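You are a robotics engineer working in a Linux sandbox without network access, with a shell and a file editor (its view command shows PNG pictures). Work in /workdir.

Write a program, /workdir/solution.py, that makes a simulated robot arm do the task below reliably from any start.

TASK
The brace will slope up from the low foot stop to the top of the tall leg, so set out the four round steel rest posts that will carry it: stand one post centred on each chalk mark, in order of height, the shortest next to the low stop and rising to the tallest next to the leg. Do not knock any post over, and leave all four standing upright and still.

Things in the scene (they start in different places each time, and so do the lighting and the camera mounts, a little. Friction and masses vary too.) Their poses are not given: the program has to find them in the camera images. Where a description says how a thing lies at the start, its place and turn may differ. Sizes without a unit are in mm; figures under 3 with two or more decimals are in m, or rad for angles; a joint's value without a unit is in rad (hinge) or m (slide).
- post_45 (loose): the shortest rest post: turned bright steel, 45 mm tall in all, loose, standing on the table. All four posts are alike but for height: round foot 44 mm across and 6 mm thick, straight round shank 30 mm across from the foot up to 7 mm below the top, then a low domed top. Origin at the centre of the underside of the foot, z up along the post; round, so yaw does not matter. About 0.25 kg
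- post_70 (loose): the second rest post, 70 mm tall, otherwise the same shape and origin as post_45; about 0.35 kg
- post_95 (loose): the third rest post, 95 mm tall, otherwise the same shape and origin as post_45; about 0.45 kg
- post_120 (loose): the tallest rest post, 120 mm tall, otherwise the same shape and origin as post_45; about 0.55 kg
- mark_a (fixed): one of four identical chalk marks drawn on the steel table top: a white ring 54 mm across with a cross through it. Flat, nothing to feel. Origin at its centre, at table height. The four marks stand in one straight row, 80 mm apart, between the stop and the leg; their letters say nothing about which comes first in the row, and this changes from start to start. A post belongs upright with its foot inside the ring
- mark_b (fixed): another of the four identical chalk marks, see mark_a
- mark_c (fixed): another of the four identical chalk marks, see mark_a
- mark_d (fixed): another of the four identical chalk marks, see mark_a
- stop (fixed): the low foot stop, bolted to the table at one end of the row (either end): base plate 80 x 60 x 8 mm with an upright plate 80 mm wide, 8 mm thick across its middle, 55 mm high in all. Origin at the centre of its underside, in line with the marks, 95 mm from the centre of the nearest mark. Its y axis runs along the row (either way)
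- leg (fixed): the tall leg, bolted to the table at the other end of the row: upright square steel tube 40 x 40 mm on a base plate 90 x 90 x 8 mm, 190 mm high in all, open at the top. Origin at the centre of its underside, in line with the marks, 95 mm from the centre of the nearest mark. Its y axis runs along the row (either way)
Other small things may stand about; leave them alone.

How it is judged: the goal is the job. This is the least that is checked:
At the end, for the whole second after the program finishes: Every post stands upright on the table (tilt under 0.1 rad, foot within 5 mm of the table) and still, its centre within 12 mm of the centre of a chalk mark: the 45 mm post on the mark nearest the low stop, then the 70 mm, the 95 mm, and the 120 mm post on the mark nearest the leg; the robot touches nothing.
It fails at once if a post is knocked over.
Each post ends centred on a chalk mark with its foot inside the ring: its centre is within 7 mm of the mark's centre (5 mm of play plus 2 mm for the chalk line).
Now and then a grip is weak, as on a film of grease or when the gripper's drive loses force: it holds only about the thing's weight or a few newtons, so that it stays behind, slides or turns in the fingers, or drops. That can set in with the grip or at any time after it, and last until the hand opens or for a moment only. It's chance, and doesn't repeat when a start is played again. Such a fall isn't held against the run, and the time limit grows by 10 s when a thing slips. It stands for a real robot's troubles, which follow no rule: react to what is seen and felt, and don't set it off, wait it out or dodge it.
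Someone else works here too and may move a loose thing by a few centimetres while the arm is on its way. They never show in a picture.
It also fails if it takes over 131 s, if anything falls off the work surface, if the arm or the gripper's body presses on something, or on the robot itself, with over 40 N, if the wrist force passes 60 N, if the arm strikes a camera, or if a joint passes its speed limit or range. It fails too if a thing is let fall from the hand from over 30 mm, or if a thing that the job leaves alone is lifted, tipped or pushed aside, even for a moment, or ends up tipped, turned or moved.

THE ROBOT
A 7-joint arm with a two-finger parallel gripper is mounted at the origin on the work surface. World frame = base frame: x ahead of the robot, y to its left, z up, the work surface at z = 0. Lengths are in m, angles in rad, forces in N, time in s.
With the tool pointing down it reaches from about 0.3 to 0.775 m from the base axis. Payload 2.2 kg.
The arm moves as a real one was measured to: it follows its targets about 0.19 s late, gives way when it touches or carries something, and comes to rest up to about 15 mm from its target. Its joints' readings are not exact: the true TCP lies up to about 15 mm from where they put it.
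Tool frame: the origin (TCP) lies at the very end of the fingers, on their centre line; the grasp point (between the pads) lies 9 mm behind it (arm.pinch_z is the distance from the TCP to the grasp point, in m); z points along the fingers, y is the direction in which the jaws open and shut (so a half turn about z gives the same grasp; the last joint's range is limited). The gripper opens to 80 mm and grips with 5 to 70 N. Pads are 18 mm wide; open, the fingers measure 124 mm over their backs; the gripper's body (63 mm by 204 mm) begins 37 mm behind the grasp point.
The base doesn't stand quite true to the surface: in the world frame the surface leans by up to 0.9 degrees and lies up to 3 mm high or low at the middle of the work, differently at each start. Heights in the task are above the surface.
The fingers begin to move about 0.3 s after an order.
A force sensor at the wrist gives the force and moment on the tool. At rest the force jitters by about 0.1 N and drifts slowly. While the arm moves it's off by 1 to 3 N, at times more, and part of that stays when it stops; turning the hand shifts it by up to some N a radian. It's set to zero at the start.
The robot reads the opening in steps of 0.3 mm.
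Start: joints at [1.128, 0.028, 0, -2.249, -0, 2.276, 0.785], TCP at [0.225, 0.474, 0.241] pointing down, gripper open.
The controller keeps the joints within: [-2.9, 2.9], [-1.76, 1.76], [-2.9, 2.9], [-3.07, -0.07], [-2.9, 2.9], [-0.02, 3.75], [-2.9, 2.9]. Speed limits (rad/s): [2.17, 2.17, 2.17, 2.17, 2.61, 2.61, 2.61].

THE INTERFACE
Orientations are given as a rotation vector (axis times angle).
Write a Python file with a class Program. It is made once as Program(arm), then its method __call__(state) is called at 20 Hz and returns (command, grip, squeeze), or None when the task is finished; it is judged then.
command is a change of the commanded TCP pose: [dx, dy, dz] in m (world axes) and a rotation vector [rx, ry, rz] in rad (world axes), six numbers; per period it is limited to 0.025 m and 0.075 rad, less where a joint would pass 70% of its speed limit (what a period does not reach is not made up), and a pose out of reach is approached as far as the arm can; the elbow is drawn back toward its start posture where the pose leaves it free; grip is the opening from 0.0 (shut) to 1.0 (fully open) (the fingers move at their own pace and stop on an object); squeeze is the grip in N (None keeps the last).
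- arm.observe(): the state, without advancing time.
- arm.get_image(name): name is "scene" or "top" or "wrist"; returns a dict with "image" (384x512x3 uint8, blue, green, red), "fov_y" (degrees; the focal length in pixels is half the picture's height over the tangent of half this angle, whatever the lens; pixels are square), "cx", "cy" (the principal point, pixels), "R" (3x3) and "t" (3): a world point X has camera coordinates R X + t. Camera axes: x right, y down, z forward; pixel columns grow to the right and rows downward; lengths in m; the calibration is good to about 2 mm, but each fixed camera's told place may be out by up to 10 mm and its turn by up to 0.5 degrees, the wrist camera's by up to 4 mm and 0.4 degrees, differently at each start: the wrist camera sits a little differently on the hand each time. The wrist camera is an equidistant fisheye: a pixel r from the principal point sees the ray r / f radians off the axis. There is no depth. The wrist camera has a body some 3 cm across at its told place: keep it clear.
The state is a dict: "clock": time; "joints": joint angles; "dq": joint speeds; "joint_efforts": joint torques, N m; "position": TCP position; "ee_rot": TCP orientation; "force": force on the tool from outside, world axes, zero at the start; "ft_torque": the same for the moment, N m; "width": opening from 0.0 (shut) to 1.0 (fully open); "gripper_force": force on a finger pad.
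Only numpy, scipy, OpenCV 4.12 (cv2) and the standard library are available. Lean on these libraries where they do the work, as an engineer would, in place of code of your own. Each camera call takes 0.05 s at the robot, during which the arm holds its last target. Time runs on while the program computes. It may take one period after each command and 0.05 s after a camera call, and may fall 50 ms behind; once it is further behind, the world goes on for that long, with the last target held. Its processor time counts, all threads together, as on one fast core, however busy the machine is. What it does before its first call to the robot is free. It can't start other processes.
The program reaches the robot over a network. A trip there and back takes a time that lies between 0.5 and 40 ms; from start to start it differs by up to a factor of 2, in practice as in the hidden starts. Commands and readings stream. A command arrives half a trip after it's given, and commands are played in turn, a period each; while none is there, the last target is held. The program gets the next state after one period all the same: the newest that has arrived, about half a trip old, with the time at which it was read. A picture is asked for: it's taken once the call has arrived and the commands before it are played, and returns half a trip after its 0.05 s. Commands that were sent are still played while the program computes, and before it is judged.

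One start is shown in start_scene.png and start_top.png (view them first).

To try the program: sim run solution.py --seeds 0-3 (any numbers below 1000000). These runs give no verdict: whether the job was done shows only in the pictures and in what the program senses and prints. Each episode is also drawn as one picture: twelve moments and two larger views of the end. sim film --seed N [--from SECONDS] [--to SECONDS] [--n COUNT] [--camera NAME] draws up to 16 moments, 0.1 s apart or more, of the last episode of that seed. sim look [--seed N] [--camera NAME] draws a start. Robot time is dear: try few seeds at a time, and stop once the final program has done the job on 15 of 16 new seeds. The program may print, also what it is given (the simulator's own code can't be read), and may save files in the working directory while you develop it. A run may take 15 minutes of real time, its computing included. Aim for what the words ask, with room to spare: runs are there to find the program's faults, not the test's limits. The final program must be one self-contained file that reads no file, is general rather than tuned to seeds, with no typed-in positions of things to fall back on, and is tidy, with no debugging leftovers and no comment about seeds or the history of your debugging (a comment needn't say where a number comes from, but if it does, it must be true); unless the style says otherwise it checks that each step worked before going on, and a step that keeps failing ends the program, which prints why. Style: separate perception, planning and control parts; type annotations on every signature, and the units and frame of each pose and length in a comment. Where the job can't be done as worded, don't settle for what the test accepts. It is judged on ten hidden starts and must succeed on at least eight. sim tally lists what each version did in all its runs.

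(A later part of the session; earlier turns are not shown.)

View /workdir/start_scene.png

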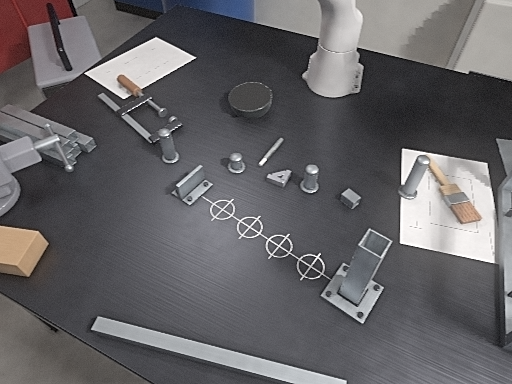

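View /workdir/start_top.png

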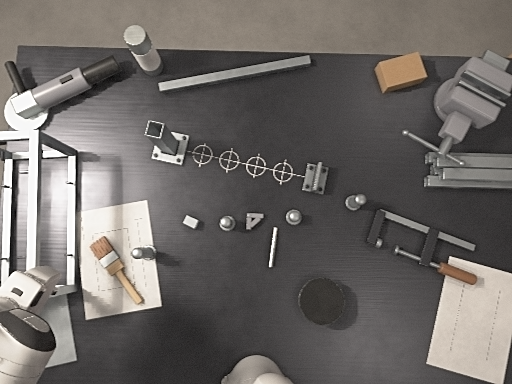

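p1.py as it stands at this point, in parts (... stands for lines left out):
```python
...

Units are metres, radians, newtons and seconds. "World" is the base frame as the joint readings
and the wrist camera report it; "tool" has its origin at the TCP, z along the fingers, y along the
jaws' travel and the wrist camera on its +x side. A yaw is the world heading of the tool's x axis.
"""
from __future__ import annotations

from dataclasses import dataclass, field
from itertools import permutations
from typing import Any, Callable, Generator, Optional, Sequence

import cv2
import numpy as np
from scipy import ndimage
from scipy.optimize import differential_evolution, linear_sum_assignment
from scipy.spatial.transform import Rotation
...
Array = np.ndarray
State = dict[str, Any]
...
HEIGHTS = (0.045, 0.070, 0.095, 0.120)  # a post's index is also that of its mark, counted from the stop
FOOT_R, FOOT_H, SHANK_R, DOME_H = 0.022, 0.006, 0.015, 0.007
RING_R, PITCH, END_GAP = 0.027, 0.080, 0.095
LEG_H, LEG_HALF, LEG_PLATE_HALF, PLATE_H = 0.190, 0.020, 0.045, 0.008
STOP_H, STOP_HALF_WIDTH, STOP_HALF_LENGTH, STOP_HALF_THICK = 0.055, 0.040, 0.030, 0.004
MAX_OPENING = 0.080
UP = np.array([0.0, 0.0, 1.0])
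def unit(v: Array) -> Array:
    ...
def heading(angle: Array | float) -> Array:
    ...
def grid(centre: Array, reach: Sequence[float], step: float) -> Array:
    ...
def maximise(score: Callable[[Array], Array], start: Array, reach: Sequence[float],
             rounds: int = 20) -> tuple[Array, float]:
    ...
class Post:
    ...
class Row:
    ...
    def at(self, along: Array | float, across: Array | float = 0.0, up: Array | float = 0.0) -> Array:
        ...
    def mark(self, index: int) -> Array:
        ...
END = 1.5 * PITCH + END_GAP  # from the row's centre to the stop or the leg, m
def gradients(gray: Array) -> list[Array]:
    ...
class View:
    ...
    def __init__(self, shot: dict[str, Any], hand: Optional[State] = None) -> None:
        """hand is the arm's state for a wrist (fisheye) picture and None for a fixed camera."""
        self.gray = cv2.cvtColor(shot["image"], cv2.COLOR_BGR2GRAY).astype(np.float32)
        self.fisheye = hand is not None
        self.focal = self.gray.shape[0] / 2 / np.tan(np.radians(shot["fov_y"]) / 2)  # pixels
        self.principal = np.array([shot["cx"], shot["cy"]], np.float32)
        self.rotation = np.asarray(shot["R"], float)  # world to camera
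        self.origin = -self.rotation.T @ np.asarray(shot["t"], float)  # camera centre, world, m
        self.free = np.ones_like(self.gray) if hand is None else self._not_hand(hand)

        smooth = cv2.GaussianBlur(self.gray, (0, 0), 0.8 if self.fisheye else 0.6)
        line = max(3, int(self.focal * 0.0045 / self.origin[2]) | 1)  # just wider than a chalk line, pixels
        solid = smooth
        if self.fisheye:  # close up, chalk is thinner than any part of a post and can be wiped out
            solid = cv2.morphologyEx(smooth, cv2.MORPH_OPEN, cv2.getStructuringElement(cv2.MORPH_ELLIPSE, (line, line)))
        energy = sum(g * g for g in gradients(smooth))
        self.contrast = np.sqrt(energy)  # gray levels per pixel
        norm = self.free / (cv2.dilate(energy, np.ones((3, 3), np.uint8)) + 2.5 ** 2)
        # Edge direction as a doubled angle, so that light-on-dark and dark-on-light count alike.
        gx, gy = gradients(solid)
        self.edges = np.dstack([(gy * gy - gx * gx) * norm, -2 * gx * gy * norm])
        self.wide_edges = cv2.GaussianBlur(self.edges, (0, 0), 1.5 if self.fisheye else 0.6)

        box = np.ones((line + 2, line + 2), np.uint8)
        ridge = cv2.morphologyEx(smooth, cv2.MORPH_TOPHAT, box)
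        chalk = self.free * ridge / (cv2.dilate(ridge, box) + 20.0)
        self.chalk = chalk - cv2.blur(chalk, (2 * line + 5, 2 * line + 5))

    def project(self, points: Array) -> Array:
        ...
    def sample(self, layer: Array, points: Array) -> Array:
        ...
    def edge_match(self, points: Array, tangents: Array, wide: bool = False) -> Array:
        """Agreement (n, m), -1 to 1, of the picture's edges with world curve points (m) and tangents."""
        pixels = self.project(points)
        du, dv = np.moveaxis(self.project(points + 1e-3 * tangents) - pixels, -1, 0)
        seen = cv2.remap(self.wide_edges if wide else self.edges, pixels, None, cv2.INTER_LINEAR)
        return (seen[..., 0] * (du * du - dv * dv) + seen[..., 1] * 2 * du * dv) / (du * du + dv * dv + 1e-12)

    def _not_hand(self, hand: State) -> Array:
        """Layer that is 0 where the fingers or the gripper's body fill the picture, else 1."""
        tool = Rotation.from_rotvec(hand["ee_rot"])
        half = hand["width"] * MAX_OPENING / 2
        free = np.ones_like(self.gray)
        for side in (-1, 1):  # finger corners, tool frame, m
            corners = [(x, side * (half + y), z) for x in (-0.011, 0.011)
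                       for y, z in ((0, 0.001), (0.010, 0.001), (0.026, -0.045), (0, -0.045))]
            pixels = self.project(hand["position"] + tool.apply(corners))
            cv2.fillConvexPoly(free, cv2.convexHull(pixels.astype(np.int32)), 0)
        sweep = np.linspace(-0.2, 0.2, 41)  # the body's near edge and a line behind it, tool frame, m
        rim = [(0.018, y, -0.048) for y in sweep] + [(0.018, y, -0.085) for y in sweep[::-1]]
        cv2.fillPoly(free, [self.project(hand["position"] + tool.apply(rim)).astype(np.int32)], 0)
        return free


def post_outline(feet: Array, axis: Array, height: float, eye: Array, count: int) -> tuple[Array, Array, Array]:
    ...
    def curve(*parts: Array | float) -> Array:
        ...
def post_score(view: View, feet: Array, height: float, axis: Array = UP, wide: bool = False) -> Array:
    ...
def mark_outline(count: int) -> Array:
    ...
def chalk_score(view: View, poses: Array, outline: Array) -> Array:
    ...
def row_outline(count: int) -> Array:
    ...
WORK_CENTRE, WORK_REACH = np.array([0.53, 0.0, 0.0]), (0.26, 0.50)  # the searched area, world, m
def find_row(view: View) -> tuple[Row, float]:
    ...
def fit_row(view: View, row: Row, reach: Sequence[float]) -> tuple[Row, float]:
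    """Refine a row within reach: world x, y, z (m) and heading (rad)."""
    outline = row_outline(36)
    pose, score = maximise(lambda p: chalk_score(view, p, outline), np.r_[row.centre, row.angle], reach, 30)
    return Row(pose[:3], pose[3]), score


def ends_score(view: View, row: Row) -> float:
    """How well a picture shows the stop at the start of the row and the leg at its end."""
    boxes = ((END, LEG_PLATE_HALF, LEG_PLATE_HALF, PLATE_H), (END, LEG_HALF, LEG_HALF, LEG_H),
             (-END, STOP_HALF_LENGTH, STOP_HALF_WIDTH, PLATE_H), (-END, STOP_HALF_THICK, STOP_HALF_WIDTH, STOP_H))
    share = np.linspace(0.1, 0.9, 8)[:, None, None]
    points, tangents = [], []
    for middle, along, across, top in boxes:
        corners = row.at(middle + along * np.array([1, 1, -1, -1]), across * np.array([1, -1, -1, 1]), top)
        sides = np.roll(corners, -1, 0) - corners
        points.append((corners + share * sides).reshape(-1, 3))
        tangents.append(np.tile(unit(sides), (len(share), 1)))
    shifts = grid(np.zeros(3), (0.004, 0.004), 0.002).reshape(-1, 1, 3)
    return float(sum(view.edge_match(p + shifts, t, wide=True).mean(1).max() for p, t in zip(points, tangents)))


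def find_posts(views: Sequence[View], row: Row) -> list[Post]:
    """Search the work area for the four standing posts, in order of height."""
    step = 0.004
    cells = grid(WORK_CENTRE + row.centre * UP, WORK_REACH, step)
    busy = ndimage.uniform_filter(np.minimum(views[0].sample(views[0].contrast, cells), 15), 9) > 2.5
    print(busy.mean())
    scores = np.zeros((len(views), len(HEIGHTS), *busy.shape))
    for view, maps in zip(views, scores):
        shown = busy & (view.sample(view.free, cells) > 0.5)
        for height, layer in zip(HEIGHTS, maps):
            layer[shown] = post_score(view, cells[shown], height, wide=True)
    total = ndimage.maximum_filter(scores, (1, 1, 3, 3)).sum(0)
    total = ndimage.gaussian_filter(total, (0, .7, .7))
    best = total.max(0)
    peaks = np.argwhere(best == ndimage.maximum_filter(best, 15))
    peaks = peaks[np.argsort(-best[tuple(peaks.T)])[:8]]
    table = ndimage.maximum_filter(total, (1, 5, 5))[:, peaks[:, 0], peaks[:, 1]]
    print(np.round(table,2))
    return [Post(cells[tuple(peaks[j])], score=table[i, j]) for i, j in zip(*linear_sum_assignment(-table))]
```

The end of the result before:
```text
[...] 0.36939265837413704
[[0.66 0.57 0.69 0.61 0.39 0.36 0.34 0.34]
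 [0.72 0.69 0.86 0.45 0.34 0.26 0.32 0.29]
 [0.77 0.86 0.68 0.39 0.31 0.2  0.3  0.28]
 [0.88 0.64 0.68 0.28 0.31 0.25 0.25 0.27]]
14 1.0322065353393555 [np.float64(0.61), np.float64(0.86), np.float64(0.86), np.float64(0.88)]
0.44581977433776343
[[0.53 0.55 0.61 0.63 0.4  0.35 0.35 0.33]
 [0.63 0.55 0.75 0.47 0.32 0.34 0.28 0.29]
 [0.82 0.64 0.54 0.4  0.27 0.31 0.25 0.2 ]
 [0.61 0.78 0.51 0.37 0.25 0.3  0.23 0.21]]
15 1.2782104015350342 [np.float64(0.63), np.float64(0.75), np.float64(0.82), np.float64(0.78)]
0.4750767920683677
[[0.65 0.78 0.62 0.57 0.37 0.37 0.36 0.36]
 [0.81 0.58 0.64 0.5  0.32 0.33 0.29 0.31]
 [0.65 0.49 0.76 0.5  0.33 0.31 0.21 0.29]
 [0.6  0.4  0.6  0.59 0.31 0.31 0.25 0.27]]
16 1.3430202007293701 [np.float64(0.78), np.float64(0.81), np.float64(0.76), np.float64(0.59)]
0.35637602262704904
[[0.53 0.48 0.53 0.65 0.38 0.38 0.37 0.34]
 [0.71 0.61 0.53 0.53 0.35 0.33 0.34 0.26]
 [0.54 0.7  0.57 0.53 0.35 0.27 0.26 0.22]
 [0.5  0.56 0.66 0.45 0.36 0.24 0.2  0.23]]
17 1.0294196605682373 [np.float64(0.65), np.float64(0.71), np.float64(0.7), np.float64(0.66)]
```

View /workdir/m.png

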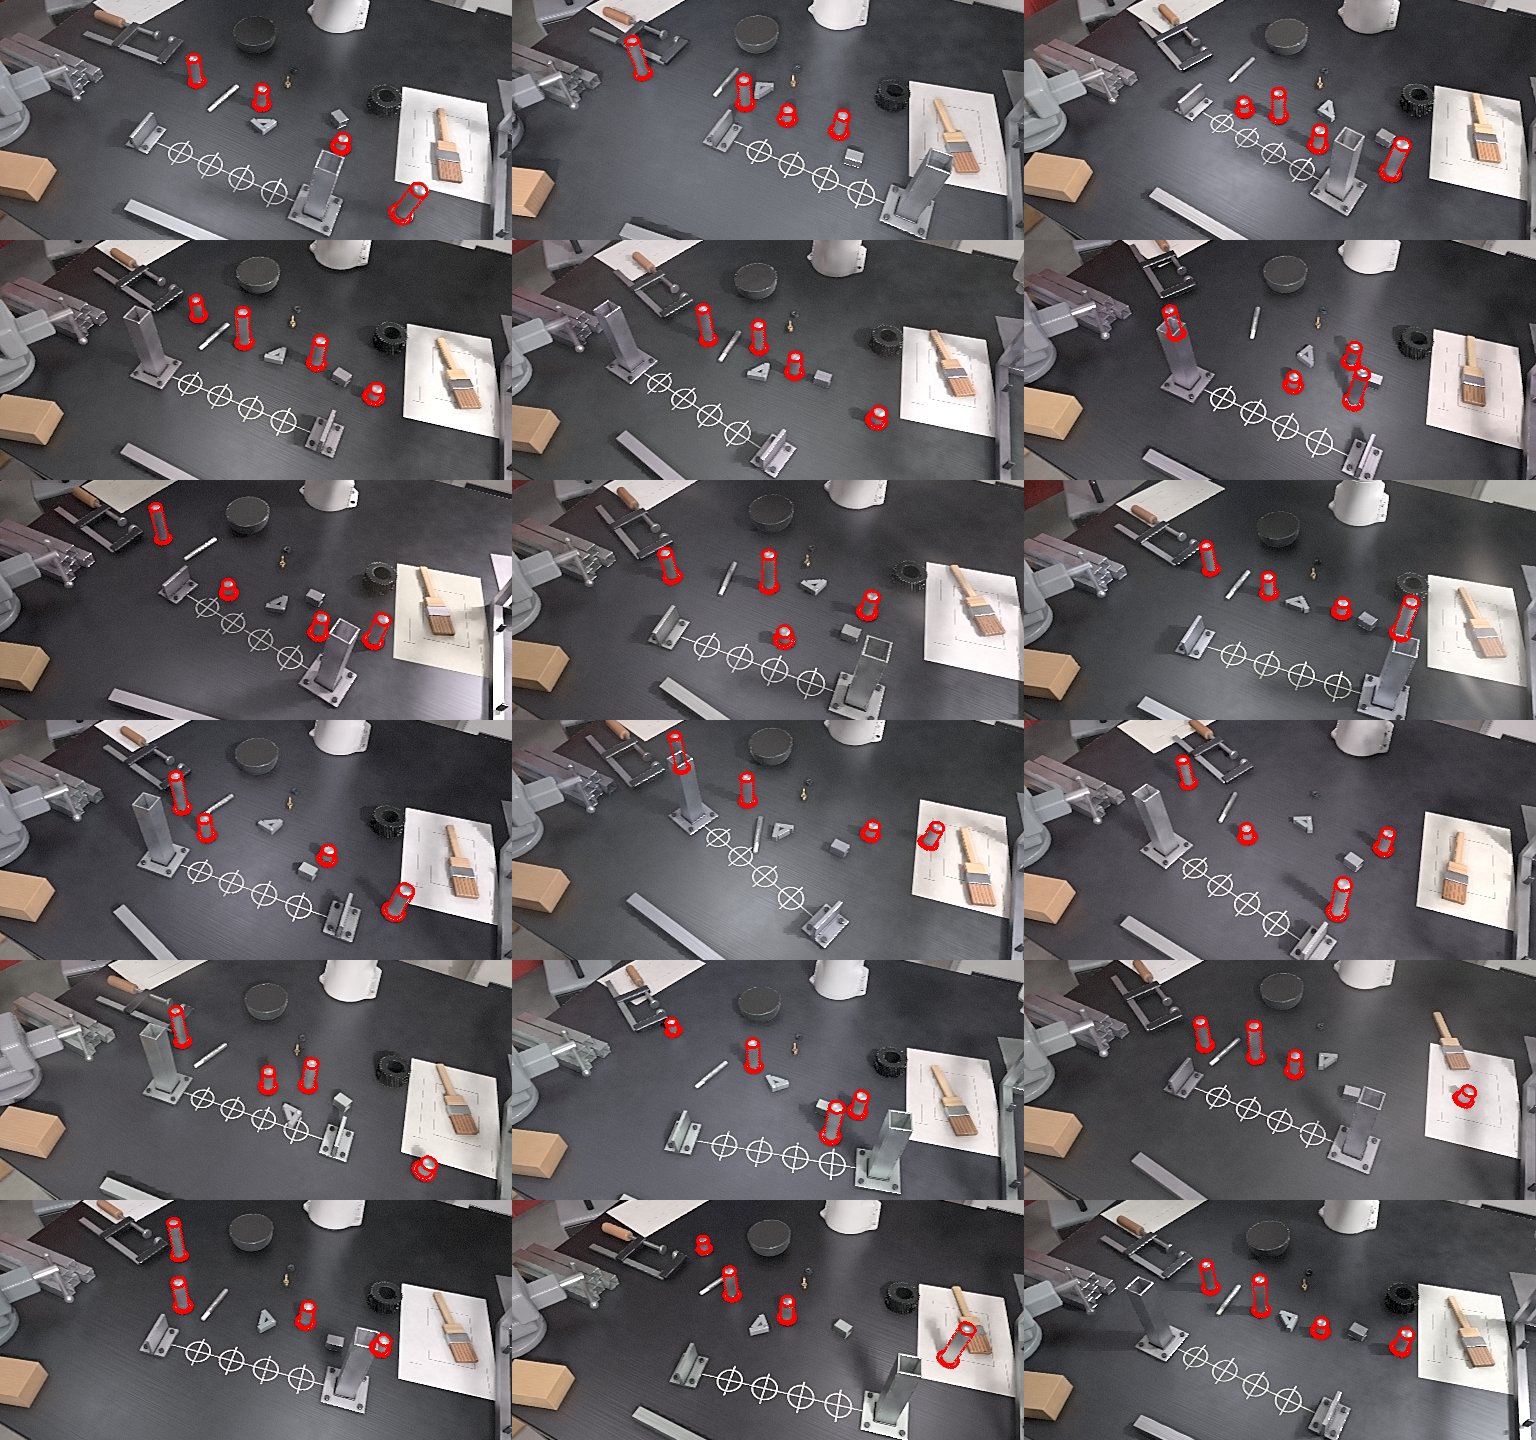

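```bash
cd /workdir; python3 - <<'E'
s=open('p1.py').read()
s=s[:s.index("def find_posts(")]
s=s.replace("from dataclasses import","from collections import deque\nfrom dataclasses import").replace("import dataclass, field","import dataclass, field, replace")
s=s.replace('''        solid = smooth
        if self.fisheye:  # close up, chalk is thinner than any part of a post and can be wiped out
            solid = cv2.morphologyEx(smooth, cv2.MORPH_OPEN, cv2.getStructuringElement(cv2.MORPH_ELLIPSE, (line, line)))
        energy = sum(g * g for g in gradients(smooth))
        self.contrast = np.sqrt(energy)  # gray levels per pixel
''','''        wiped = cv2.morphologyEx(smooth, cv2.MORPH_OPEN, cv2.getStructuringElement(cv2.MORPH_ELLIPSE, (line, line)))
        self.contrast = np.hypot(*gradients(wiped))  # of everything but chalk, gray levels per pixel
        energy = sum(g * g for g in gradients(smooth))
''').replace("gx, gy = gradients(solid)","gx, gy = gradients(wiped if self.fisheye else smooth)  # from afar, wiping would take the feet too")
s=s.replace("((0, 0.001), (0.010, 0.001), (0.026, -0.045), (0, -0.045))","((0, -0.003), (0.012, -0.003), (0.028, -0.045), (0, -0.045))")
s=s.replace('''    def _not_hand(''','''    def shows(self, point: Array) -> bool:
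        """Whether a world point (m) is inside the picture and not behind the hand."""
        return bool(self.sample(self.free, point[None, None]) > 0.5)

    def align(self, seen: Row, true: Row) -> None:
        """Correct the camera's told pose so that the row it saw falls on the true one."""
        turn = Rotation.from_euler("z", (true.angle - seen.angle + np.pi / 2) % np.pi - np.pi / 2)
        self.origin = true.centre + turn.apply(self.origin - seen.centre)
        self.rotation = self.rotation @ turn.as_matrix().T

    def _not_hand(''')
s+='''def fit_mark(view: View, row: Row, index: int) -> tuple[Array, float]:
    """World centre (m) of one mark measured from close by, and the score of the match."""
    outline = mark_outline(72)
    cells = grid(row.mark(index), (0.016, 0.016), 0.001).reshape(-1, 3)
    poses = np.c_[cells, np.full(len(cells), row.angle)]
    start = poses[np.argmax(chalk_score(view, poses, outline))]
    pose, score = maximise(lambda p: chalk_score(view, p, outline), start, (0.006, 0.006, 0.008, 0.04), 30)
    return pose[:3], score


def find_posts(views: Sequence[View], table: float) -> list[Post]:
    """Search the work area (world height table, m) for the standing posts, in order of height.

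    The first view is the one from above; it rules out the bare table."""
    cells = grid(WORK_CENTRE + table * UP, WORK_REACH, 0.004)
    busy = ndimage.uniform_filter(np.minimum(views[0].sample(views[0].contrast, cells), 15), 9) > 2.0
    total, witnesses = np.zeros((len(HEIGHTS), *busy.shape)), np.zeros(busy.shape)
    for view in views:
        shown = busy & (view.sample(view.free, cells) > 0.5)
        witnesses += ndimage.maximum_filter(shown, 3)
        for height, layer in zip(HEIGHTS, total):
            scores = np.zeros(busy.shape)
            scores[shown] = post_score(view, cells[shown], height, wide=True)
            layer += ndimage.maximum_filter(scores, 3)  # the cameras disagree by about a cell
    total = ndimage.gaussian_filter(total / np.maximum(witnesses, 3), (0, 0.7, 0.7))
    best = total.max(0)
    peaks = np.argwhere(best == ndimage.maximum_filter(best, 15))
    peaks = peaks[np.argsort(-best[tuple(peaks.T)])[:8]]
    matches = ndimage.maximum_filter(total, (1, 5, 5))[:, peaks[:, 0], peaks[:, 1]]
    return [Post(cells[tuple(peaks[j])], score=matches[i, j]) for i, j in zip(*linear_sum_assignment(-matches))]


def fit_standing(view: View, index: int, near: Array, reach: float, others: Sequence[Array] = ()) -> Post:
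    """Find a standing post within reach (m) of a world point, keeping off the others' feet."""
    cells = grid(near, (reach, reach), 0.002 if reach < 0.03 else 0.003).reshape(-1, 3)
    scores = post_score(view, cells, HEIGHTS[index], wide=True)
    for other in others:
        scores[np.linalg.norm(cells[:, :2] - other[:2], axis=1) < 1.5 * FOOT_R] = -1
    fits = []
    for _ in range(2):
        start = cells[np.argmax(scores)]
        fits.append(maximise(lambda p: post_score(view, p, HEIGHTS[index]), start, (0.006, 0.006, 0.008)))
        scores[np.linalg.norm(cells - start, axis=1) < 0.006] = -1
    foot, score = max(fits, key=lambda fit: fit[1])
    return Post(foot, score=score)


def fit_held(view: View, index: int, expected: Post, hand: State, loose: bool) -> Post:
    """Measure the post in the fingers. If loose, allow for its having slid down or swung about the jaw axis."""
    tool = Rotation.from_rotvec(hand["ee_rot"]).as_matrix()
    pivot = expected.foot + expected.axis * ((hand["position"] - expected.foot) @ expected.axis + 0.009)

    def poses(p: Array) -> tuple[Array, Array]:
        """Feet and axes from shifts along tool x and y (m), slide (m) and swing (rad)."""
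        swing = Rotation.from_rotvec(p[:, 3:] * tool[:, 1])
        axes = swing.apply(expected.axis)
        return pivot + swing.apply(expected.foot - pivot) + p[:, :2] @ tool[:, :2].T - p[:, 2:3] * axes, axes

    def score(p: Array, wide: bool = False) -> Array:
        feet, axes = poses(p)
        return post_score(view, feet, HEIGHTS[index], axes, wide)

    start = np.zeros(4)
    if loose:
        trials = np.stack(np.meshgrid([-0.004, 0, 0.004], [0], np.arange(-0.002, 0.026, 0.002),
                                      np.arange(-0.3, 0.31, 0.02)), -1).reshape(-1, 4)
        start = trials[np.argmax(score(trials, wide=True))]
    best, value = maximise(score, start, (0.004, 0.003, 0.004, 0.04 if loose else 0.015), 25)
    feet, axes = poses(best[None])
    return Post(feet[0], axes[0], value)


class Clutter:
    """Plan of the table that marks whatever is neither bare table, chalk nor a post."""
    STEP = 0.003  # m

    def __init__(self, table: float) -> None:
        """table is the surface's world height, m."""
        self.cells = grid(WORK_CENTRE + (table + 0.01) * UP, np.add(WORK_REACH, 0.1), self.STEP)
        self.taken = np.zeros(self.cells.shape[:2], bool)
        self.gaps = np.zeros(self.taken.shape)  # distance to the nearest clutter, m

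    def update(self, view: View, posts: Sequence[Post], within: float = np.inf) -> None:
        """Redraw the plan from a picture, up to within (m) of the spot below its camera."""
        clear = view.free.copy()
        for post, height in zip(posts, HEIGHTS):
            outline = post_outline(post.foot[None], post.axis, height, view.origin, 12)[0]
            hull = cv2.convexHull(view.project(outline)[0].round().astype(np.int32))
            cv2.fillConvexPoly(clear, hull, 0)
            cv2.polylines(clear, [hull], True, 0, 11 if view.fisheye else 5)
        edges = view.sample(cv2.dilate(view.contrast, None) if view.fisheye else view.contrast, self.cells) > 8
        seen = (view.sample(clear, self.cells) > 0.99) & (
            np.linalg.norm(self.cells[..., :2] - view.origin[:2], axis=-1) < within)
        blobs = ndimage.binary_opening(ndimage.binary_closing(edges & seen, iterations=2), np.ones((3, 3)))
        self.taken[seen] = blobs[seen]
        self.gaps = ndimage.distance_transform_edt(~self.taken) * self.STEP

    def gap(self, points: Array) -> Array:
        """Distance (m) from world points (..., 2 or 3) to the nearest clutter."""
        index = (points[..., :2] - self.cells[0, 0, :2]) / self.STEP
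        return ndimage.map_coordinates(self.gaps, np.moveaxis(index, -1, 0), order=1)


# ---------------------------------------------------------------------------------------------
# Planning
# ---------------------------------------------------------------------------------------------

OPENING = 0.056  # of the fingers round a post, m
GRIP_DEPTH = 0.030  # of the TCP below a post's top, m
CARRY_HEIGHTS = (0.045, 0.085, 0.145, 0.215)  # of the foot, m: low is best, since a dropped post then stays up
TRAVEL_HEIGHT = LEG_H + 0.035  # of the empty hand's TCP above the table, m
CLUTTER_H = 0.035  # assumed height of the small things lying about, m
HEADROOM = 0.012  # needed to pass over something, m
AMPLE = 0.025  # sideways clearance beyond which more is of no use, m
JOINT7_LIMIT = 2.72  # rad, with room for the elbow's drift


@dataclass
class Scene:
    """What is known of the table."""
    row: Row
    posts: list[Post]
    clutter: Clutter

    def obstacles(self, without: int, placed: Sequence[int] = ()) -> Array:
        """Upright cylinders (n, 4): world x, y, radius, height above the table, m.

        One post is left out, and those in placed are taken to stand on their marks."""
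        rows = [(*self.row.at(END)[:2], LEG_HALF * np.sqrt(2), LEG_H)]
        rows += [(*self.row.at(-END, across)[:2], 0.008, STOP_H) for across in np.linspace(-0.034, 0.034, 5)]
        for index, post in enumerate(self.posts):
            if index != without:
                x, y, _ = self.row.mark(index) if index in placed else post.foot
                rows += [(x, y, SHANK_R, HEIGHTS[index]), (x, y, FOOT_R, FOOT_H)]
        return np.array(rows)


def hand_parts(index: int, lift: float, opening: float) -> Array:
    """The hand at a post lifted by lift, as rounded boxes (n, 5), all in m.

    Columns: centre along tool x, half sizes along tool x and y, rounding, underside above the table."""
    tcp = lift + HEIGHTS[index] - GRIP_DEPTH
    return np.array([(0, 0.010, opening / 2 + 0.014, 0, tcp),  # fingertips
                     (0, 0.012, opening / 2 + 0.022, 0, tcp + 0.018),  # finger backs
                     (0, 0.032, 0.102, 0, tcp + 0.045),  # gripper body
                     (0.060, 0.018, 0, 0.020, tcp + 0.073),  # camera and its bracket
                     (0, 0, 0, 0.060, tcp + 0.100)])  # wrist


def clearance(parts: Array, obstacles: Array, xy: Array, yaw: Array) -> Array:
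    """Least sideways gap (m) between the parts and the obstacles for TCPs at world xy (..., 2) and yaw (...)."""
    dx, dy = np.moveaxis(obstacles[:, :2] - xy[..., None, :], -1, 0)
    cos, sin = np.cos(yaw)[..., None], np.sin(yaw)[..., None]
    x, y = dx * cos + dy * sin, np.abs(dy * cos - dx * sin)
    least = np.full(x.shape[:-1], 1.0)
    for centre, half_x, half_y, rounding, underside in parts:
        high = obstacles[:, 3] + HEADROOM > underside
        out_x, out_y = np.abs(x[..., high] - centre) - half_x, y[..., high] - half_y
        gaps = np.hypot(np.maximum(out_x, 0), np.maximum(out_y, 0)) + np.minimum(np.maximum(out_x, out_y), 0)
        least = np.minimum(least, (gaps - rounding - obstacles[high, 2]).min(-1, initial=1.0))
    return least


def last_joint(xy: Array, yaw: Array | float) -> Array:
    """The last joint's angle (rad) with the tool pointing down at world xy (..., 2), m."""
    return np.pi / 4 + np.arctan2(xy[..., 1], xy[..., 0]) - yaw


def choose_yaw(scene: Scene, index: int, spot: Array, liked: float, placed: Sequence[int] = ()) -> tuple[float, float]:
    """Yaw (rad) for gripping or releasing a post at a world spot (m), and the clearance it leaves (m)."""
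    yaws = last_joint(spot, 0.0) + np.linspace(-JOINT7_LIMIT, JOINT7_LIMIT, 111)
    parts = hand_parts(index, 0.0, OPENING)
    room = clearance(parts, scene.obstacles(index, placed), np.tile(spot[:2], (len(yaws), 1)), yaws)

    def clutter_room(x: Sequence[float], y: Sequence[float]) -> Array:
        """Least gap (m) from clutter to the tool-frame lattice x by +-y, for every yaw."""
        x, y = (a.reshape(-1, 1, 1) for a in np.meshgrid(x, np.r_[y, np.negative(y)]))
        return np.minimum(scene.clutter.gap(spot + x * heading(yaws) + y * heading(yaws + np.pi / 2)), 0.02).min(0)

    fingers = clutter_room((-0.01, 0, 0.01), OPENING / 2 + np.array([0.002, 0.010, 0.018]))
    body = clutter_room((-0.03, 0, 0.03), (0.075, 0.09, 0.105))  # clutter of unknown height might reach it
    finger_weight = 0.7 if parts[0, 4] < CLUTTER_H + HEADROOM else 0.0
    merit = (np.minimum(room, AMPLE) + 3 * np.minimum(room, 0.010) + finger_weight * fingers + 0.1 * body
             - 0.002 * np.abs(yaws - liked))
    best = np.argmax(merit)
    return float(yaws[best]), float(room[best])


def choose_post(scene: Scene, waiting: Sequence[int], yaw: float) -> int:
    """The post to move next: the tallest, unless another order leaves the hand more room."""
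    rooms: dict[tuple[int, frozenset[int]], float] = {}

    def room(index: int, placed: Sequence[int]) -> float:
        key = (index, frozenset(placed))
        if key not in rooms:
            mark = scene.row.mark(index)
            foot = clearance(np.array([(0, 0, 0, FOOT_R, 0)]), scene.obstacles(index, placed), mark[:2], np.zeros(()))
            rooms[key] = min(0.014, 3 * float(foot), *(choose_yaw(scene, index, spot, yaw, placed)[1]
                                                       for spot in (scene.posts[index].foot, mark)))
        return rooms[key]

    return max(permutations(sorted(waiting, reverse=True)),
               key=lambda order: sorted(room(index, order[:n]) for n, index in enumerate(order)))[0]


def plan_carry(scene: Scene, index: int, start: Array, goal: Array) -> tuple[float, Array]:
    """Height of the foot (m) and path (n, 3) for a carry; start, goal and path are world x, y (m) and yaw (rad).

    The path is a cubic Bezier curve that clears the tall things and, where it can, stays over bare table."""
    share = np.linspace(0, 1, 40)[:, None]
    straight = start + share * (goal - start)
    bends = np.hstack([3 * share * (1 - share) ** 2, 3 * share ** 2 * (1 - share)])
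    obstacles = scene.obstacles(index)

    def paths(p: Array) -> Array:
        return straight + bends @ p.reshape(-1, 2, 3)

    for lift in CARRY_HEIGHTS:
        parts = np.vstack([hand_parts(index, lift, 2 * SHANK_R), (0, 0, 0, FOOT_R, lift - 0.010)])

        def merit(p: Array) -> Array:
            path = paths(p)
            xy, yaw = path[..., :2], path[..., 2]
            steps = np.linalg.norm(np.diff(path * (1, 1, 0.06), axis=1), axis=-1)
            over_clutter = np.clip((FOOT_R + 0.020 - scene.clutter.gap(xy)) / 0.020, 0, 1)
            tight = np.maximum(AMPLE + 0.005 - clearance(parts, obstacles, xy, yaw), 0) / AMPLE
            strain = (np.maximum(np.abs(np.linalg.norm(xy, axis=-1) - 0.54) - 0.21, 0) * 50
                      + np.maximum(np.abs(last_joint(xy, yaw)) - JOINT7_LIMIT, 0) * 10)
            return -(steps * (1 + 3 * over_clutter[:, 1:] + 12 * tight[:, 1:] ** 2)).sum(1) - strain.max(1)

        path = paths(maximise(merit, np.zeros(6), (0.25, 0.25, 1.2) * 2, 30)[0])[0]
        room = clearance(parts, obstacles, path[:, :2], path[:, 2])
        if room.min() >= min(0.014, room[0] - 0.002, room[-1] - 0.002):
            break
    return lift, path


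# ---------------------------------------------------------------------------------------------
# Control
# ---------------------------------------------------------------------------------------------

PERIOD = 0.05  # s
LAG = 0.26  # from giving a command to reading its effect, s
SQUEEZE = 60.0  # N
Steps = Generator[Array, None, Any]  # yields one command per period


class StepFailed(Exception):
    """A step did not have the expected outcome."""


def tool_rotation(pose: Array) -> Rotation:
    """World orientation of the tool for a pose: world x, y, z (m), yaw, and lean about world x and y (rad)."""
    return Rotation.from_rotvec([pose[4], pose[5], 0]) * Rotation.from_euler("xz", [np.pi, pose[3]])


class Motion:
    """Moves the TCP along smooth paths and trims out the arm's sag and friction."""

    def __init__(self, state: State) -> None:
        self.state = state
        rotation = Rotation.from_rotvec(state["ee_rot"])
        x_axis = rotation.as_matrix()[:, 0]
        self.pose = np.r_[state["position"], np.arctan2(x_axis[1], x_axis[0]), 0, 0]  # wanted; see tool_rotation
        self.trim = np.zeros(6)  # added to the wanted pose: world shift (m) and rotation vector (rad)
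        self.sent = deque([(state["clock"] - LAG, self.pose[:3].copy(), rotation)], maxlen=20)  # time, command
        self.opening = OPENING  # m

    @property
    def width(self) -> float:
        """Measured opening of the fingers, m."""
        return self.state["width"] * MAX_OPENING

    def _step(self, pose: Array, adapt: Array | float = 1.0) -> Array:
        """The command for the next wanted pose; adapt says which of the six trims may change."""
        _, position, rotation = min(self.sent, key=lambda sent: abs(sent[0] + LAG - self.state["clock"]))
        _, last_position, last_rotation = self.sent[-1]
        shortfall = np.r_[position - self.state["position"],
                          (rotation * Rotation.from_rotvec(self.state["ee_rot"]).inv()).as_rotvec()]
        speed = np.abs(self.state["dq"]).max()  # rad/s; at speed the shortfall is mostly timing
        self.trim += adapt * 0.22 / (1 + (speed / 0.25) ** 2) * (shortfall - self.trim)
        self.trim = np.clip(self.trim, -1 * np.repeat([0.025, 0.06], 3), np.repeat([0.025, 0.06], 3))
        self.pose = pose
        position, rotation = pose[:3] + self.trim[:3], Rotation.from_rotvec(self.trim[3:]) * tool_rotation(pose)
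        self.sent.append((self.state["clock"], position, rotation))
        return np.r_[position - last_position, (rotation * last_rotation.inv()).as_rotvec()]

    def hold(self, duration: float) -> Steps:
        """Keep the command as it is for a duration, s."""
        for _ in range(round(duration / PERIOD)):
            yield self._step(self.pose, 0.0)

    def settle(self, tolerance: float, limit: float = 1.2) -> Steps:
        """Wait, for at most limit (s), until the TCP rests within tolerance (m) of the wanted pose."""
        for tick in range(round(limit / PERIOD)):
            yield self._step(self.pose)
            if (tick * PERIOD > LAG - PERIOD and np.abs(self.state["dq"]).max() < 0.03
                    and np.linalg.norm(self.state["position"] - self.pose[:3]) < tolerance):
                return

    def follow(self, poses: Array, speed: float, stop: Optional[Callable[[], bool]] = None) -> Steps:
        """Run through poses (n, 6) at up to speed (m/s); returns False if stop() cut it short."""
        poses = np.vstack([self.pose, poses])
        moves = np.diff(poses, axis=0)
        spans = np.max([np.linalg.norm(moves[:, :3], axis=1) / speed, np.abs(moves[:, 3]) / 1.2,
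                        np.abs(np.diff(last_joint(poses, poses[:, 3]))) / 1.5,
                        np.linalg.norm(moves[:, 4:], axis=1) / 0.6], axis=0)
        times = np.r_[0, np.cumsum(spans + 1e-6)]
        ramp = np.hanning(round(np.clip(0.2 + 1.2 * speed, 0.3, 0.6) / PERIOD) + 2)[1:-1]
        rates = np.convolve(np.ones(int(times[-1] / PERIOD) + 1), ramp)
        for time in np.cumsum(rates) / rates.sum() * times[-1]:
            if stop is not None and stop():
                return False
            yield self._step(np.array([np.interp(time, times, column) for column in poses.T]))
        return True

    def move(self, position: Array, speed: float, yaw: Optional[float] = None,
             stop: Optional[Callable[[], bool]] = None) -> Steps:
        """Go straight to a world position (m) and yaw (rad); returns False if stop() cut it short."""
        goal = np.r_[position, self.pose[3] if yaw is None else yaw, self.pose[4:]]
        return (yield from self.follow(goal[None], speed, stop))

    def bump_guard(self, limit: float) -> Callable[[], bool]:
        """A test for the wrist force having changed by more than limit (N) from now."""
        before = np.array(self.state["force"])
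        return lambda: bool(np.linalg.norm(self.state["force"] - before) > limit)

    def touch_down(self, depth: float) -> Steps:
        """Sink slowly by at most depth (m) until something pushes back; returns whether it did."""
        speed, threshold = 0.012, 3.5  # m/s, N
        unloaded = deque([self.state["force"][2]], maxlen=20)
        for _ in range(round(depth / speed / PERIOD)):
            yield self._step(self.pose - np.r_[speed * PERIOD * UP, 0, 0, 0], np.array([1, 1, 0, 1, 1, 1]))
            if self.state["force"][2] - np.median(unloaded) > threshold:
                yield self._step(self.pose + np.r_[speed * (LAG - PERIOD) * UP, 0, 0, 0], 0.0)
                yield from self.hold(LAG)
                return True
            unloaded.append(self.state["force"][2])
        return False

    def set_fingers(self, opening: float) -> Steps:
        """Move the fingers to an opening (m) and wait until they stand still."""
        self.opening = opening
        yield from self.hold(0.45)
        for _ in range(25):
            before = self.width
            yield from self.hold(0.1)
            if abs(self.width - before) < 0.0004:
                return


# ---------------------------------------------------------------------------------------------
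# The job
# ---------------------------------------------------------------------------------------------

SURVEY = ((0.52, 0.45), (0.56, 0.0), (0.52, -0.45))  # TCP's distance (m) and bearing (rad) from the base
SURVEY_HEIGHT = 0.28  # of the TCP, world, m
POST_SEEN, MARK_SEEN = 0.27, 0.15  # least scores that count as a sighting
ON_MARK = 0.004  # a post further than this from its mark's centre is set again, m
MAX_TRIES = 5  # per post


class Program:
    """Surveys the table, then sets the posts one by one, checking each step."""

    def __init__(self, arm: Any) -> None:
        self.arm = arm
        self.motion = Motion(arm.observe())
        self.scene: Scene
        self.steps = self.run()

    def __call__(self, state: State) -> Optional[tuple[Array, float, float]]:
        self.motion.state = state
        command = next(self.steps, None)
        return None if command is None else (command, self.motion.opening / MAX_OPENING, SQUEEZE)

    def report(self, text: str) -> None:
        print(f"{self.motion.state['clock']:6.1f} s  {text}")

    def look(self) -> View:
        """A wrist picture; the arm's state is brought up to date with it."""
        shot = self.arm.get_image("wrist")
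        self.motion.state = self.arm.observe()
        return View(shot, self.motion.state)

    def run(self) -> Steps:
        """The whole job."""
        try:
            yield from self.survey()
            tries = [0] * len(HEIGHTS)
            waiting = list(range(len(HEIGHTS)))
            while waiting:
                index = choose_post(self.scene, waiting, self.motion.pose[3])
                name = f"the {HEIGHTS[index] * 1000:.0f} mm post"
                tries[index] += 1
                if tries[index] > MAX_TRIES:
                    raise StepFailed(f"{name} could not be set in {MAX_TRIES} tries")
                try:
                    yield from self.transfer(index)
                    waiting.remove(index)
                    self.report(f"{name} is set")
                except StepFailed as failure:
                    self.report(f"{name}: {failure}")
                    yield from self.let_go(index)
                if not waiting:
                    waiting = yield from self.inspect()
            self.report("all four posts stand on their marks")
        except StepFailed as failure:
            self.report(f"giving up: {failure}")

    def travel(self, spot: Array, yaw: float, height: float = TRAVEL_HEIGHT) -> Steps:
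        """Take the empty hand straight up and then over a world spot on the table, m."""
        motion = self.motion
        goal = np.r_[spot + height * UP, yaw, 0, 0]
        if motion.pose[2] < spot[2] + TRAVEL_HEIGHT - 0.015:
            yield from motion.move(np.r_[motion.pose[:2], goal[2]], 0.30)
        yield from motion.follow(goal[None], 0.40)
        yield from motion.settle(0.005, 0.6)

    def survey(self) -> Steps:
        """Find the row, which way it rises, the posts and the clutter."""
        fixed = [View(self.arm.get_image(name)) for name in ("top", "scene")]
        yield from self.motion.move(np.r_[self.motion.pose[:2], SURVEY_HEIGHT + 0.03], 0.30)
        close = []
        for distance, bearing in SURVEY:
            yield from self.travel(distance * heading(bearing), bearing, SURVEY_HEIGHT)
            close.append(self.look())
        seen = [find_row(view) for view in fixed]
        guess = max(seen, key=lambda found: found[1])[0]
        row, score = max((refind_row(view, guess) for view in close), key=lambda found: found[1])
        if score < MARK_SEEN:
            raise StepFailed("the row of marks was not found")
        for view, (own, _) in zip(fixed, seen):
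            view.align(own, row)
        row = max((row, Row(row.centre, row.angle + np.pi)), key=lambda r: sum(ends_score(view, r) for view in fixed))
        self.scene = Scene(row, find_posts(fixed + close, row.centre[2]), Clutter(row.centre[2]))
        self.scene.clutter.update(fixed[0], self.scene.posts)

    def track(self, view: View, index: int, reaches: Sequence[float] = (0.016, 0.075)) -> bool:
        """Update a standing post from a picture, widening the search (m) if need be; returns whether it was seen."""
        posts = self.scene.posts
        others = [post.foot for other, post in enumerate(posts) if other != index]
        best = Post(posts[index].foot)
        for reach in reaches:
            best = max(best, fit_standing(view, index, posts[index].foot, reach, others), key=lambda post: post.score)
            if best.score > 1.4 * POST_SEEN:
                break
        if best.score > POST_SEEN:
            posts[index] = best
        return best.score > POST_SEEN

    def transfer(self, index: int) -> Steps:
        """Move one post onto its mark."""
        scene = self.scene
        set_yaw, _ = choose_yaw(scene, index, scene.row.mark(index), scene.row.angle + np.pi if np.sin(scene.row.angle) < 0 else scene.row.angle - np.pi)
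        yield from self.reach(index, set_yaw)
        held = yield from self.grip(index)
        held = yield from self.carry(index, held)
        yield from self.set_down(index, held)
        yield from self.let_go(index)

    def reach(self, index: int, liked_yaw: float) -> Steps:
        """Bring the open fingers down round a post, following it if it has been moved."""
        scene, motion = self.scene, self.motion
        yield from self.travel(scene.posts[index].foot, choose_yaw(scene, index, scene.posts[index].foot, liked_yaw)[0])
        for _ in range(4):
            view = self.look()
            if not self.track(view, index):
                raise StepFailed("it is not where it was last seen")
            foot = scene.posts[index].foot
            for other, post in enumerate(scene.posts):
                if other != index and np.linalg.norm(post.foot - foot) < 0.17 and view.shows(post.foot):
                    self.track(view, other)
            scene.clutter.update(view, scene.posts, within=0.17)
            yaw, room = choose_yaw(scene, index, foot, motion.pose[3])
            if room < 0.002:
                raise StepFailed("there is no room for the hand")
            if np.linalg.norm(foot[:2] - motion.pose[:2]) > 0.010 or abs(yaw - motion.pose[3]) > 0.06:
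                yield from self.travel(foot, yaw)
            for height, speed, leeway in ((HEIGHTS[index] + 0.012, 0.20, 0.010), (HEIGHTS[index] - GRIP_DEPTH, 0.06, 0.006)):
                foot = scene.posts[index].foot
                if not (yield from motion.move(foot + height * UP, speed, yaw, motion.bump_guard(7.0))):
                    raise StepFailed("the hand bumped into something on its way down")
                yield from motion.settle(0.0015)
                if not self.track(self.look(), index) or np.linalg.norm(scene.posts[index].foot[:2] - foot[:2]) > leeway:
                    break
            else:
                wanted = scene.posts[index].foot + height * UP
                if np.linalg.norm(wanted - motion.state["position"]) > 0.0025:
                    yield from motion.move(wanted, 0.03)
                    yield from motion.settle(0.001)
                return
            self.report("the post has been moved")
            yield from motion.move(np.r_[motion.pose[:2], foot[2] + TRAVEL_HEIGHT], 0.25)
            yield from self.travel(scene.posts[index].foot, yaw)
        raise StepFailed("it keeps moving")

    def dropped(self) -> bool:
        """Whether the closed fingers no longer have the shank between them."""
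        return self.motion.width < 2 * SHANK_R - 0.004

    def grip(self, index: int) -> Steps:
        """Close the fingers; returns the post's pose in the tool frame."""
        motion = self.motion
        yield from motion.set_fingers(0.0)
        if abs(motion.width - 2 * SHANK_R) > 0.004:
            raise StepFailed(f"the fingers closed to {motion.width * 1000:.0f} mm, which is not its shank")
        tool = Rotation.from_rotvec(motion.state["ee_rot"])
        foot = tool.inv().apply(self.scene.posts[index].foot - motion.state["position"]) * (1, 0, 1)
        return Post(foot, np.array([0.0, 0.0, -1.0]))

    def check_hold(self, view: View, index: int, held: Post) -> Post:
        """The post's pose in the tool frame, measured afresh starting from its last one."""
        state = self.motion.state
        if self.dropped():
            raise StepFailed("it slipped out of the fingers")
        tool = Rotation.from_rotvec(state["ee_rot"])
        expected = Post(state["position"] + tool.apply(held.foot), tool.apply(held.axis))
        post, slipped = (fit_held(view, index, expected, state, loose) for loose in (False, True))
        if slipped.score > 1.15 * post.score:
            self.report("the post has shifted in the fingers")
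            post = slipped
        if post.score < POST_SEEN:
            raise StepFailed("it cannot be made out in the fingers")
        self.scene.posts[index] = Post(np.r_[post.foot[:2], self.scene.posts[index].foot[2]])
        return Post(tool.inv().apply(post.foot - state["position"]), tool.inv().apply(post.axis), post.score)

    def carry(self, index: int, held: Post) -> Steps:
        """Lift the post and take it over its mark; returns its pose in the tool frame."""
        scene, motion = self.scene, self.motion
        table, mark = scene.posts[index].foot[2], scene.row.mark(index)
        yaw, room = choose_yaw(scene, index, mark, motion.pose[3])
        if room < 0.002:
            raise StepFailed("there is no room for the hand at its mark")
        lift, path = plan_carry(scene, index, motion.pose[[0, 1, 3]], np.r_[mark[:2], yaw])
        yield from motion.move(motion.pose[:3] + lift * UP, 0.08, stop=self.dropped)
        yield from motion.settle(0.003, 0.5)
        held = self.check_hold(self.look(), index, held)
        heights = np.linspace(table, mark[2], len(path)) + lift + held.foot[2]
        poses = np.c_[path[:, :2], heights, path[:, 2], np.zeros((len(path), 2))]
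        bumped = motion.bump_guard(12.0)
        arrived = yield from motion.follow(poses, 0.14, lambda: self.dropped() or bumped())
        scene.posts[index] = Post(np.r_[motion.state["position"][:2], mark[2]])
        if not arrived:
            raise StepFailed("it slipped out of the fingers" if self.dropped() else "it met something on the way")
        yield from motion.settle(0.002, 0.7)
        return held

    def set_down(self, index: int, held: Post) -> Steps:
        """Lower the post onto its mark, steering by the foot and the ring in the same picture."""
        scene, motion = self.scene, self.motion
        landed = False
        for _ in range(8):
            view = self.look()
            held = self.check_hold(view, index, held)
            mark, score = fit_mark(view, scene.row, index)
            if score < MARK_SEEN:
                raise StepFailed("its mark cannot be made out")
            scene.row = replace(scene.row, centre=scene.row.centre + mark - scene.row.mark(index))
            scene.posts[index].foot[2] = mark[2]
            tool = Rotation.from_rotvec(motion.state["ee_rot"])
            offset = motion.state["position"] + tool.apply(held.foot) - mark  # of the foot, world, m
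            miss = np.linalg.norm(offset[:2])
            if landed and miss < 0.003 and offset[2] < 0.005:
                return
            if not landed and miss < 0.002 and offset[2] < 0.012:
                landed = yield from motion.touch_down(offset[2] + 0.010)
                continue
            if landed:
                yield from motion.move(motion.pose[:3] + 0.006 * UP, 0.04)
                landed = False
            axis = tool.apply(held.axis)
            goal = motion.pose.copy()
            if np.hypot(*axis[:2]) > 0.04:
                goal[4:] += np.cross(axis, UP)[:2]
            goal[:3] = mark + 0.007 * UP - tool_rotation(goal).apply(held.foot)
            above = np.r_[goal[:2], max(goal[2], motion.pose[2] - 0.005), goal[3:]]
            bumped = motion.bump_guard(9.0)
            yield from motion.follow(np.array([above, goal]), 0.06, lambda: self.dropped() or bumped())
            yield from motion.settle(0.001, 0.8)
        raise StepFailed("it does not come down on the centre of its mark")

    def let_go(self, index: int) -> Steps:
        """Release the post, first lowering it to the table if it still hangs, and lift the hand clear."""
        motion = self.motion
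        table = self.scene.posts[index].foot[2]
        hanging = motion.state["position"][2] - (table + HEIGHTS[index] - GRIP_DEPTH)
        if motion.opening == 0 and not self.dropped() and hanging > 0.005:
            yield from motion.touch_down(hanging + 0.010)
        if motion.opening == 0:
            yield from motion.set_fingers(OPENING)
        yield from motion.move(np.r_[motion.pose[:2], table + TRAVEL_HEIGHT], 0.25)

    def inspect(self) -> Steps:
        """Look at the finished row; returns the posts that are not on their marks."""
        scene = self.scene
        spot = scene.row.centre - 0.05 * heading(self.motion.pose[3])
        yield from self.travel(spot, self.motion.pose[3], SURVEY_HEIGHT)
        view = self.look()
        scene.row, _ = refind_row(view, scene.row)
        misses = [np.linalg.norm((scene.posts[index].foot - scene.row.mark(index))[:2]) if self.track(view, index)
                  else np.inf for index in range(len(HEIGHTS))]
        self.report("distances from the marks, mm: " + ", ".join(f"{miss * 1000:.1f}" for miss in misses))
        return [index for index, miss in enumerate(misses) if miss > ON_MARK]
'''
s=s.replace('''def ends_score(''','''def refind_row(view: View, row: Row) -> tuple[Row, float]:
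    """Measure a roughly known row in a wrist picture."""
    cells = grid(row.centre, (0.034, 0.034), 0.002).reshape(-1, 3)
    poses = np.c_[cells, np.full(len(cells), row.angle)]
    start = cells[np.argmax(chalk_score(view, poses, row_outline(18)))]
    return fit_row(view, Row(start, row.angle), (0.008, 0.008, 0.018, 0.04))


def ends_score(''')
open('solution.py','w').write(s)
E
cat > wrap.txt <<'E'


# ======== recording wrapper (development only) ========
import pickle as _pk, os as _os, time as _tm
np.set_printoptions(precision=1,suppress=True,linewidth=170)
_REC=dict(shots=[],log=[],ev=[])
def _wrap(name):
    f=globals()[name]
    def g(*a,**k):
        r=f(*a,**k)
        n=getattr(a[0],'n',len(_REC['shots'])-1)
        if name in('fit_standing','fit_held'): _REC['ev'].append((name,n,a[1],r.foot.copy(),r.axis.copy(),r.score,a[3] if name=='fit_standing' else a[4]))
        elif name=='fit_mark': _REC['ev'].append((name,n,a[2],r[0].copy(),None,r[1],None))
        elif name=='refind_row': _REC['ev'].append((name,n,-1,r[0].centre.copy(),r[0].angle,r[1],None))
        elif name=='find_posts':
            for i,p in enumerate(r): _REC['ev'].append((name,n,i,p.foot.copy(),UP,p.score,None))
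        elif name=='plan_carry': _REC['ev'].append((name,n,a[1],r[1],a[0].clutter.taken.copy(),r[0],a[0].obstacles(a[1])))
        return r
    globals()[name]=g
for _n in ('fit_standing','fit_held','fit_mark','refind_row','find_posts','plan_carry'): _wrap(_n)
class _Arm:
    def __init__(s,a): s.a=a; s.pinch_z=a.pinch_z
    def observe(s): return s.a.observe()
    def get_image(s,n):
        im=s.a.get_image(n); _REC['shots'].append((n,im,s.a.observe())); return im
_P=Program
class Program(_P):
    def __init__(s,arm):
        s.f=f'data/r_{_tm.time():.0f}_{_os.getpid()}.pkl'; print('REC',s.f); super().__init__(_Arm(arm)); s.k=0
    def __call__(s,st):
        try: r=super().__call__(st)
        except BaseException: _pk.dump(_REC,open(s.f,'wb')); raise
        _REC['log'].append((st,s.motion.pose.copy(),s.motion.trim.copy(),s.motion.opening)); s.k+=1
        if r is None or s.k%100==0: _pk.dump(_REC,open(s.f,'wb'))
        return r
E
cat > go.sh <<'E'
#!/bin/bash
cd /workdir; cat solution.py wrap.txt > dbg.py; sim run dbg.py --seeds $1 > out.txt 2>&1
awk '/^seed [0-9]+:/{s=$2; gsub(":","",s)} /REC/{print "mv "$2" data/run"s".pkl"}' out.txt | sh; grep -v REC out.txt
E
chmod +x go.sh
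cat > show.py <<'E'
import sys,pickle,cv2,numpy as np
from solution import *
np.set_printoptions(precision=1,suppress=True,linewidth=170)
R=pickle.load(open(f'data/run{sys.argv[1]}.pkl','rb'))
ims={}
for name,n,i,p,ax,sc,x in R['ev']:
    cam,im,st=R['shots'][n]
    if name=='plan_carry': print('carry',i,sc,p[0]*[1000,1000,57.3],p[-1]*[1000,1000,57.3]); continue
    T=Rotation.from_rotvec(st['ee_rot'])
    if len(sys.argv)<3 or sys.argv[2]!='q': print(f"{n:3d} t={st['clock']:.1f} {name:12s} {i} {p*1000} sc={sc:.2f} {x} tool={T.inv().apply(p-st['position'])*1000}", ax[:2]*57.3 if name=='fit_held' else '')
    v=View(im,st); img=ims.setdefault(n,im['image'].copy())
    if name in('fit_standing','fit_held','find_posts'):
        if name=='fit_held' and x: continue
        P,_,W=post_outline(p[None],ax,HEIGHTS[i],v.origin,24); P=P[0][W[0]>0]; c=(0,0,255)
    elif name=='fit_mark': P=p+RING_R*heading(np.arange(40)*np.pi/20); c=(255,0,0)
    else: P=Row(p,ax).at(*row_outline(18).T); c=(255,0,0)
    for u in v.project(P): cv2.circle(img,tuple(np.round(u).astype(int).tolist()),1,c,-1)
    cv2.putText(img,f"{n} {st['clock']:.1f}",(5,20),0,.6,(0,255,255),2)
ks=sorted(ims)
if len(sys.argv)>3: ks=[k for k in ks if int(sys.argv[3])<=k<=int(sys.argv[4])]
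L=[ims[k] for k in ks][:16]
while len(L)%4: L.append(0*L[0])
cv2.imwrite('m.png',np.vstack([np.hstack(L[i:i+4]) for i in range(0,len(L),4)]))
E
./go.sh 0
```

```text
seed 0: ran (101.12 s, 6.72 s of it while the program computed)
  peaks (forces smoothed over 0.04 s; joint_speed as a share of its limit): {'wrist_N': 6.46, 'joint_speed': 0.43}
  printed:
      19.1 s  the 120 mm post: it cannot be made out in the fingers
      31.7 s  the post has been moved
      33.8 s  the 120 mm post: it is not where it was last seen
      43.6 s  the 120 mm post: it cannot be made out in the fingers
      56.2 s  the post has been moved
      62.6 s  the post has been moved
      64.7 s  the 120 mm post: it is not where it was last seen
      70.1 s  the post has been moved
      76.0 s  the post has been moved
      82.0 s  the post has been moved
      93.1 s  the 120 mm post: it cannot be made out in the fingers
      99.8 s  giving up: the 120 mm post could not be set in 5 tries
seed 0 drawn, picture: /workdir/pics/film_19_0.png
1 run
```

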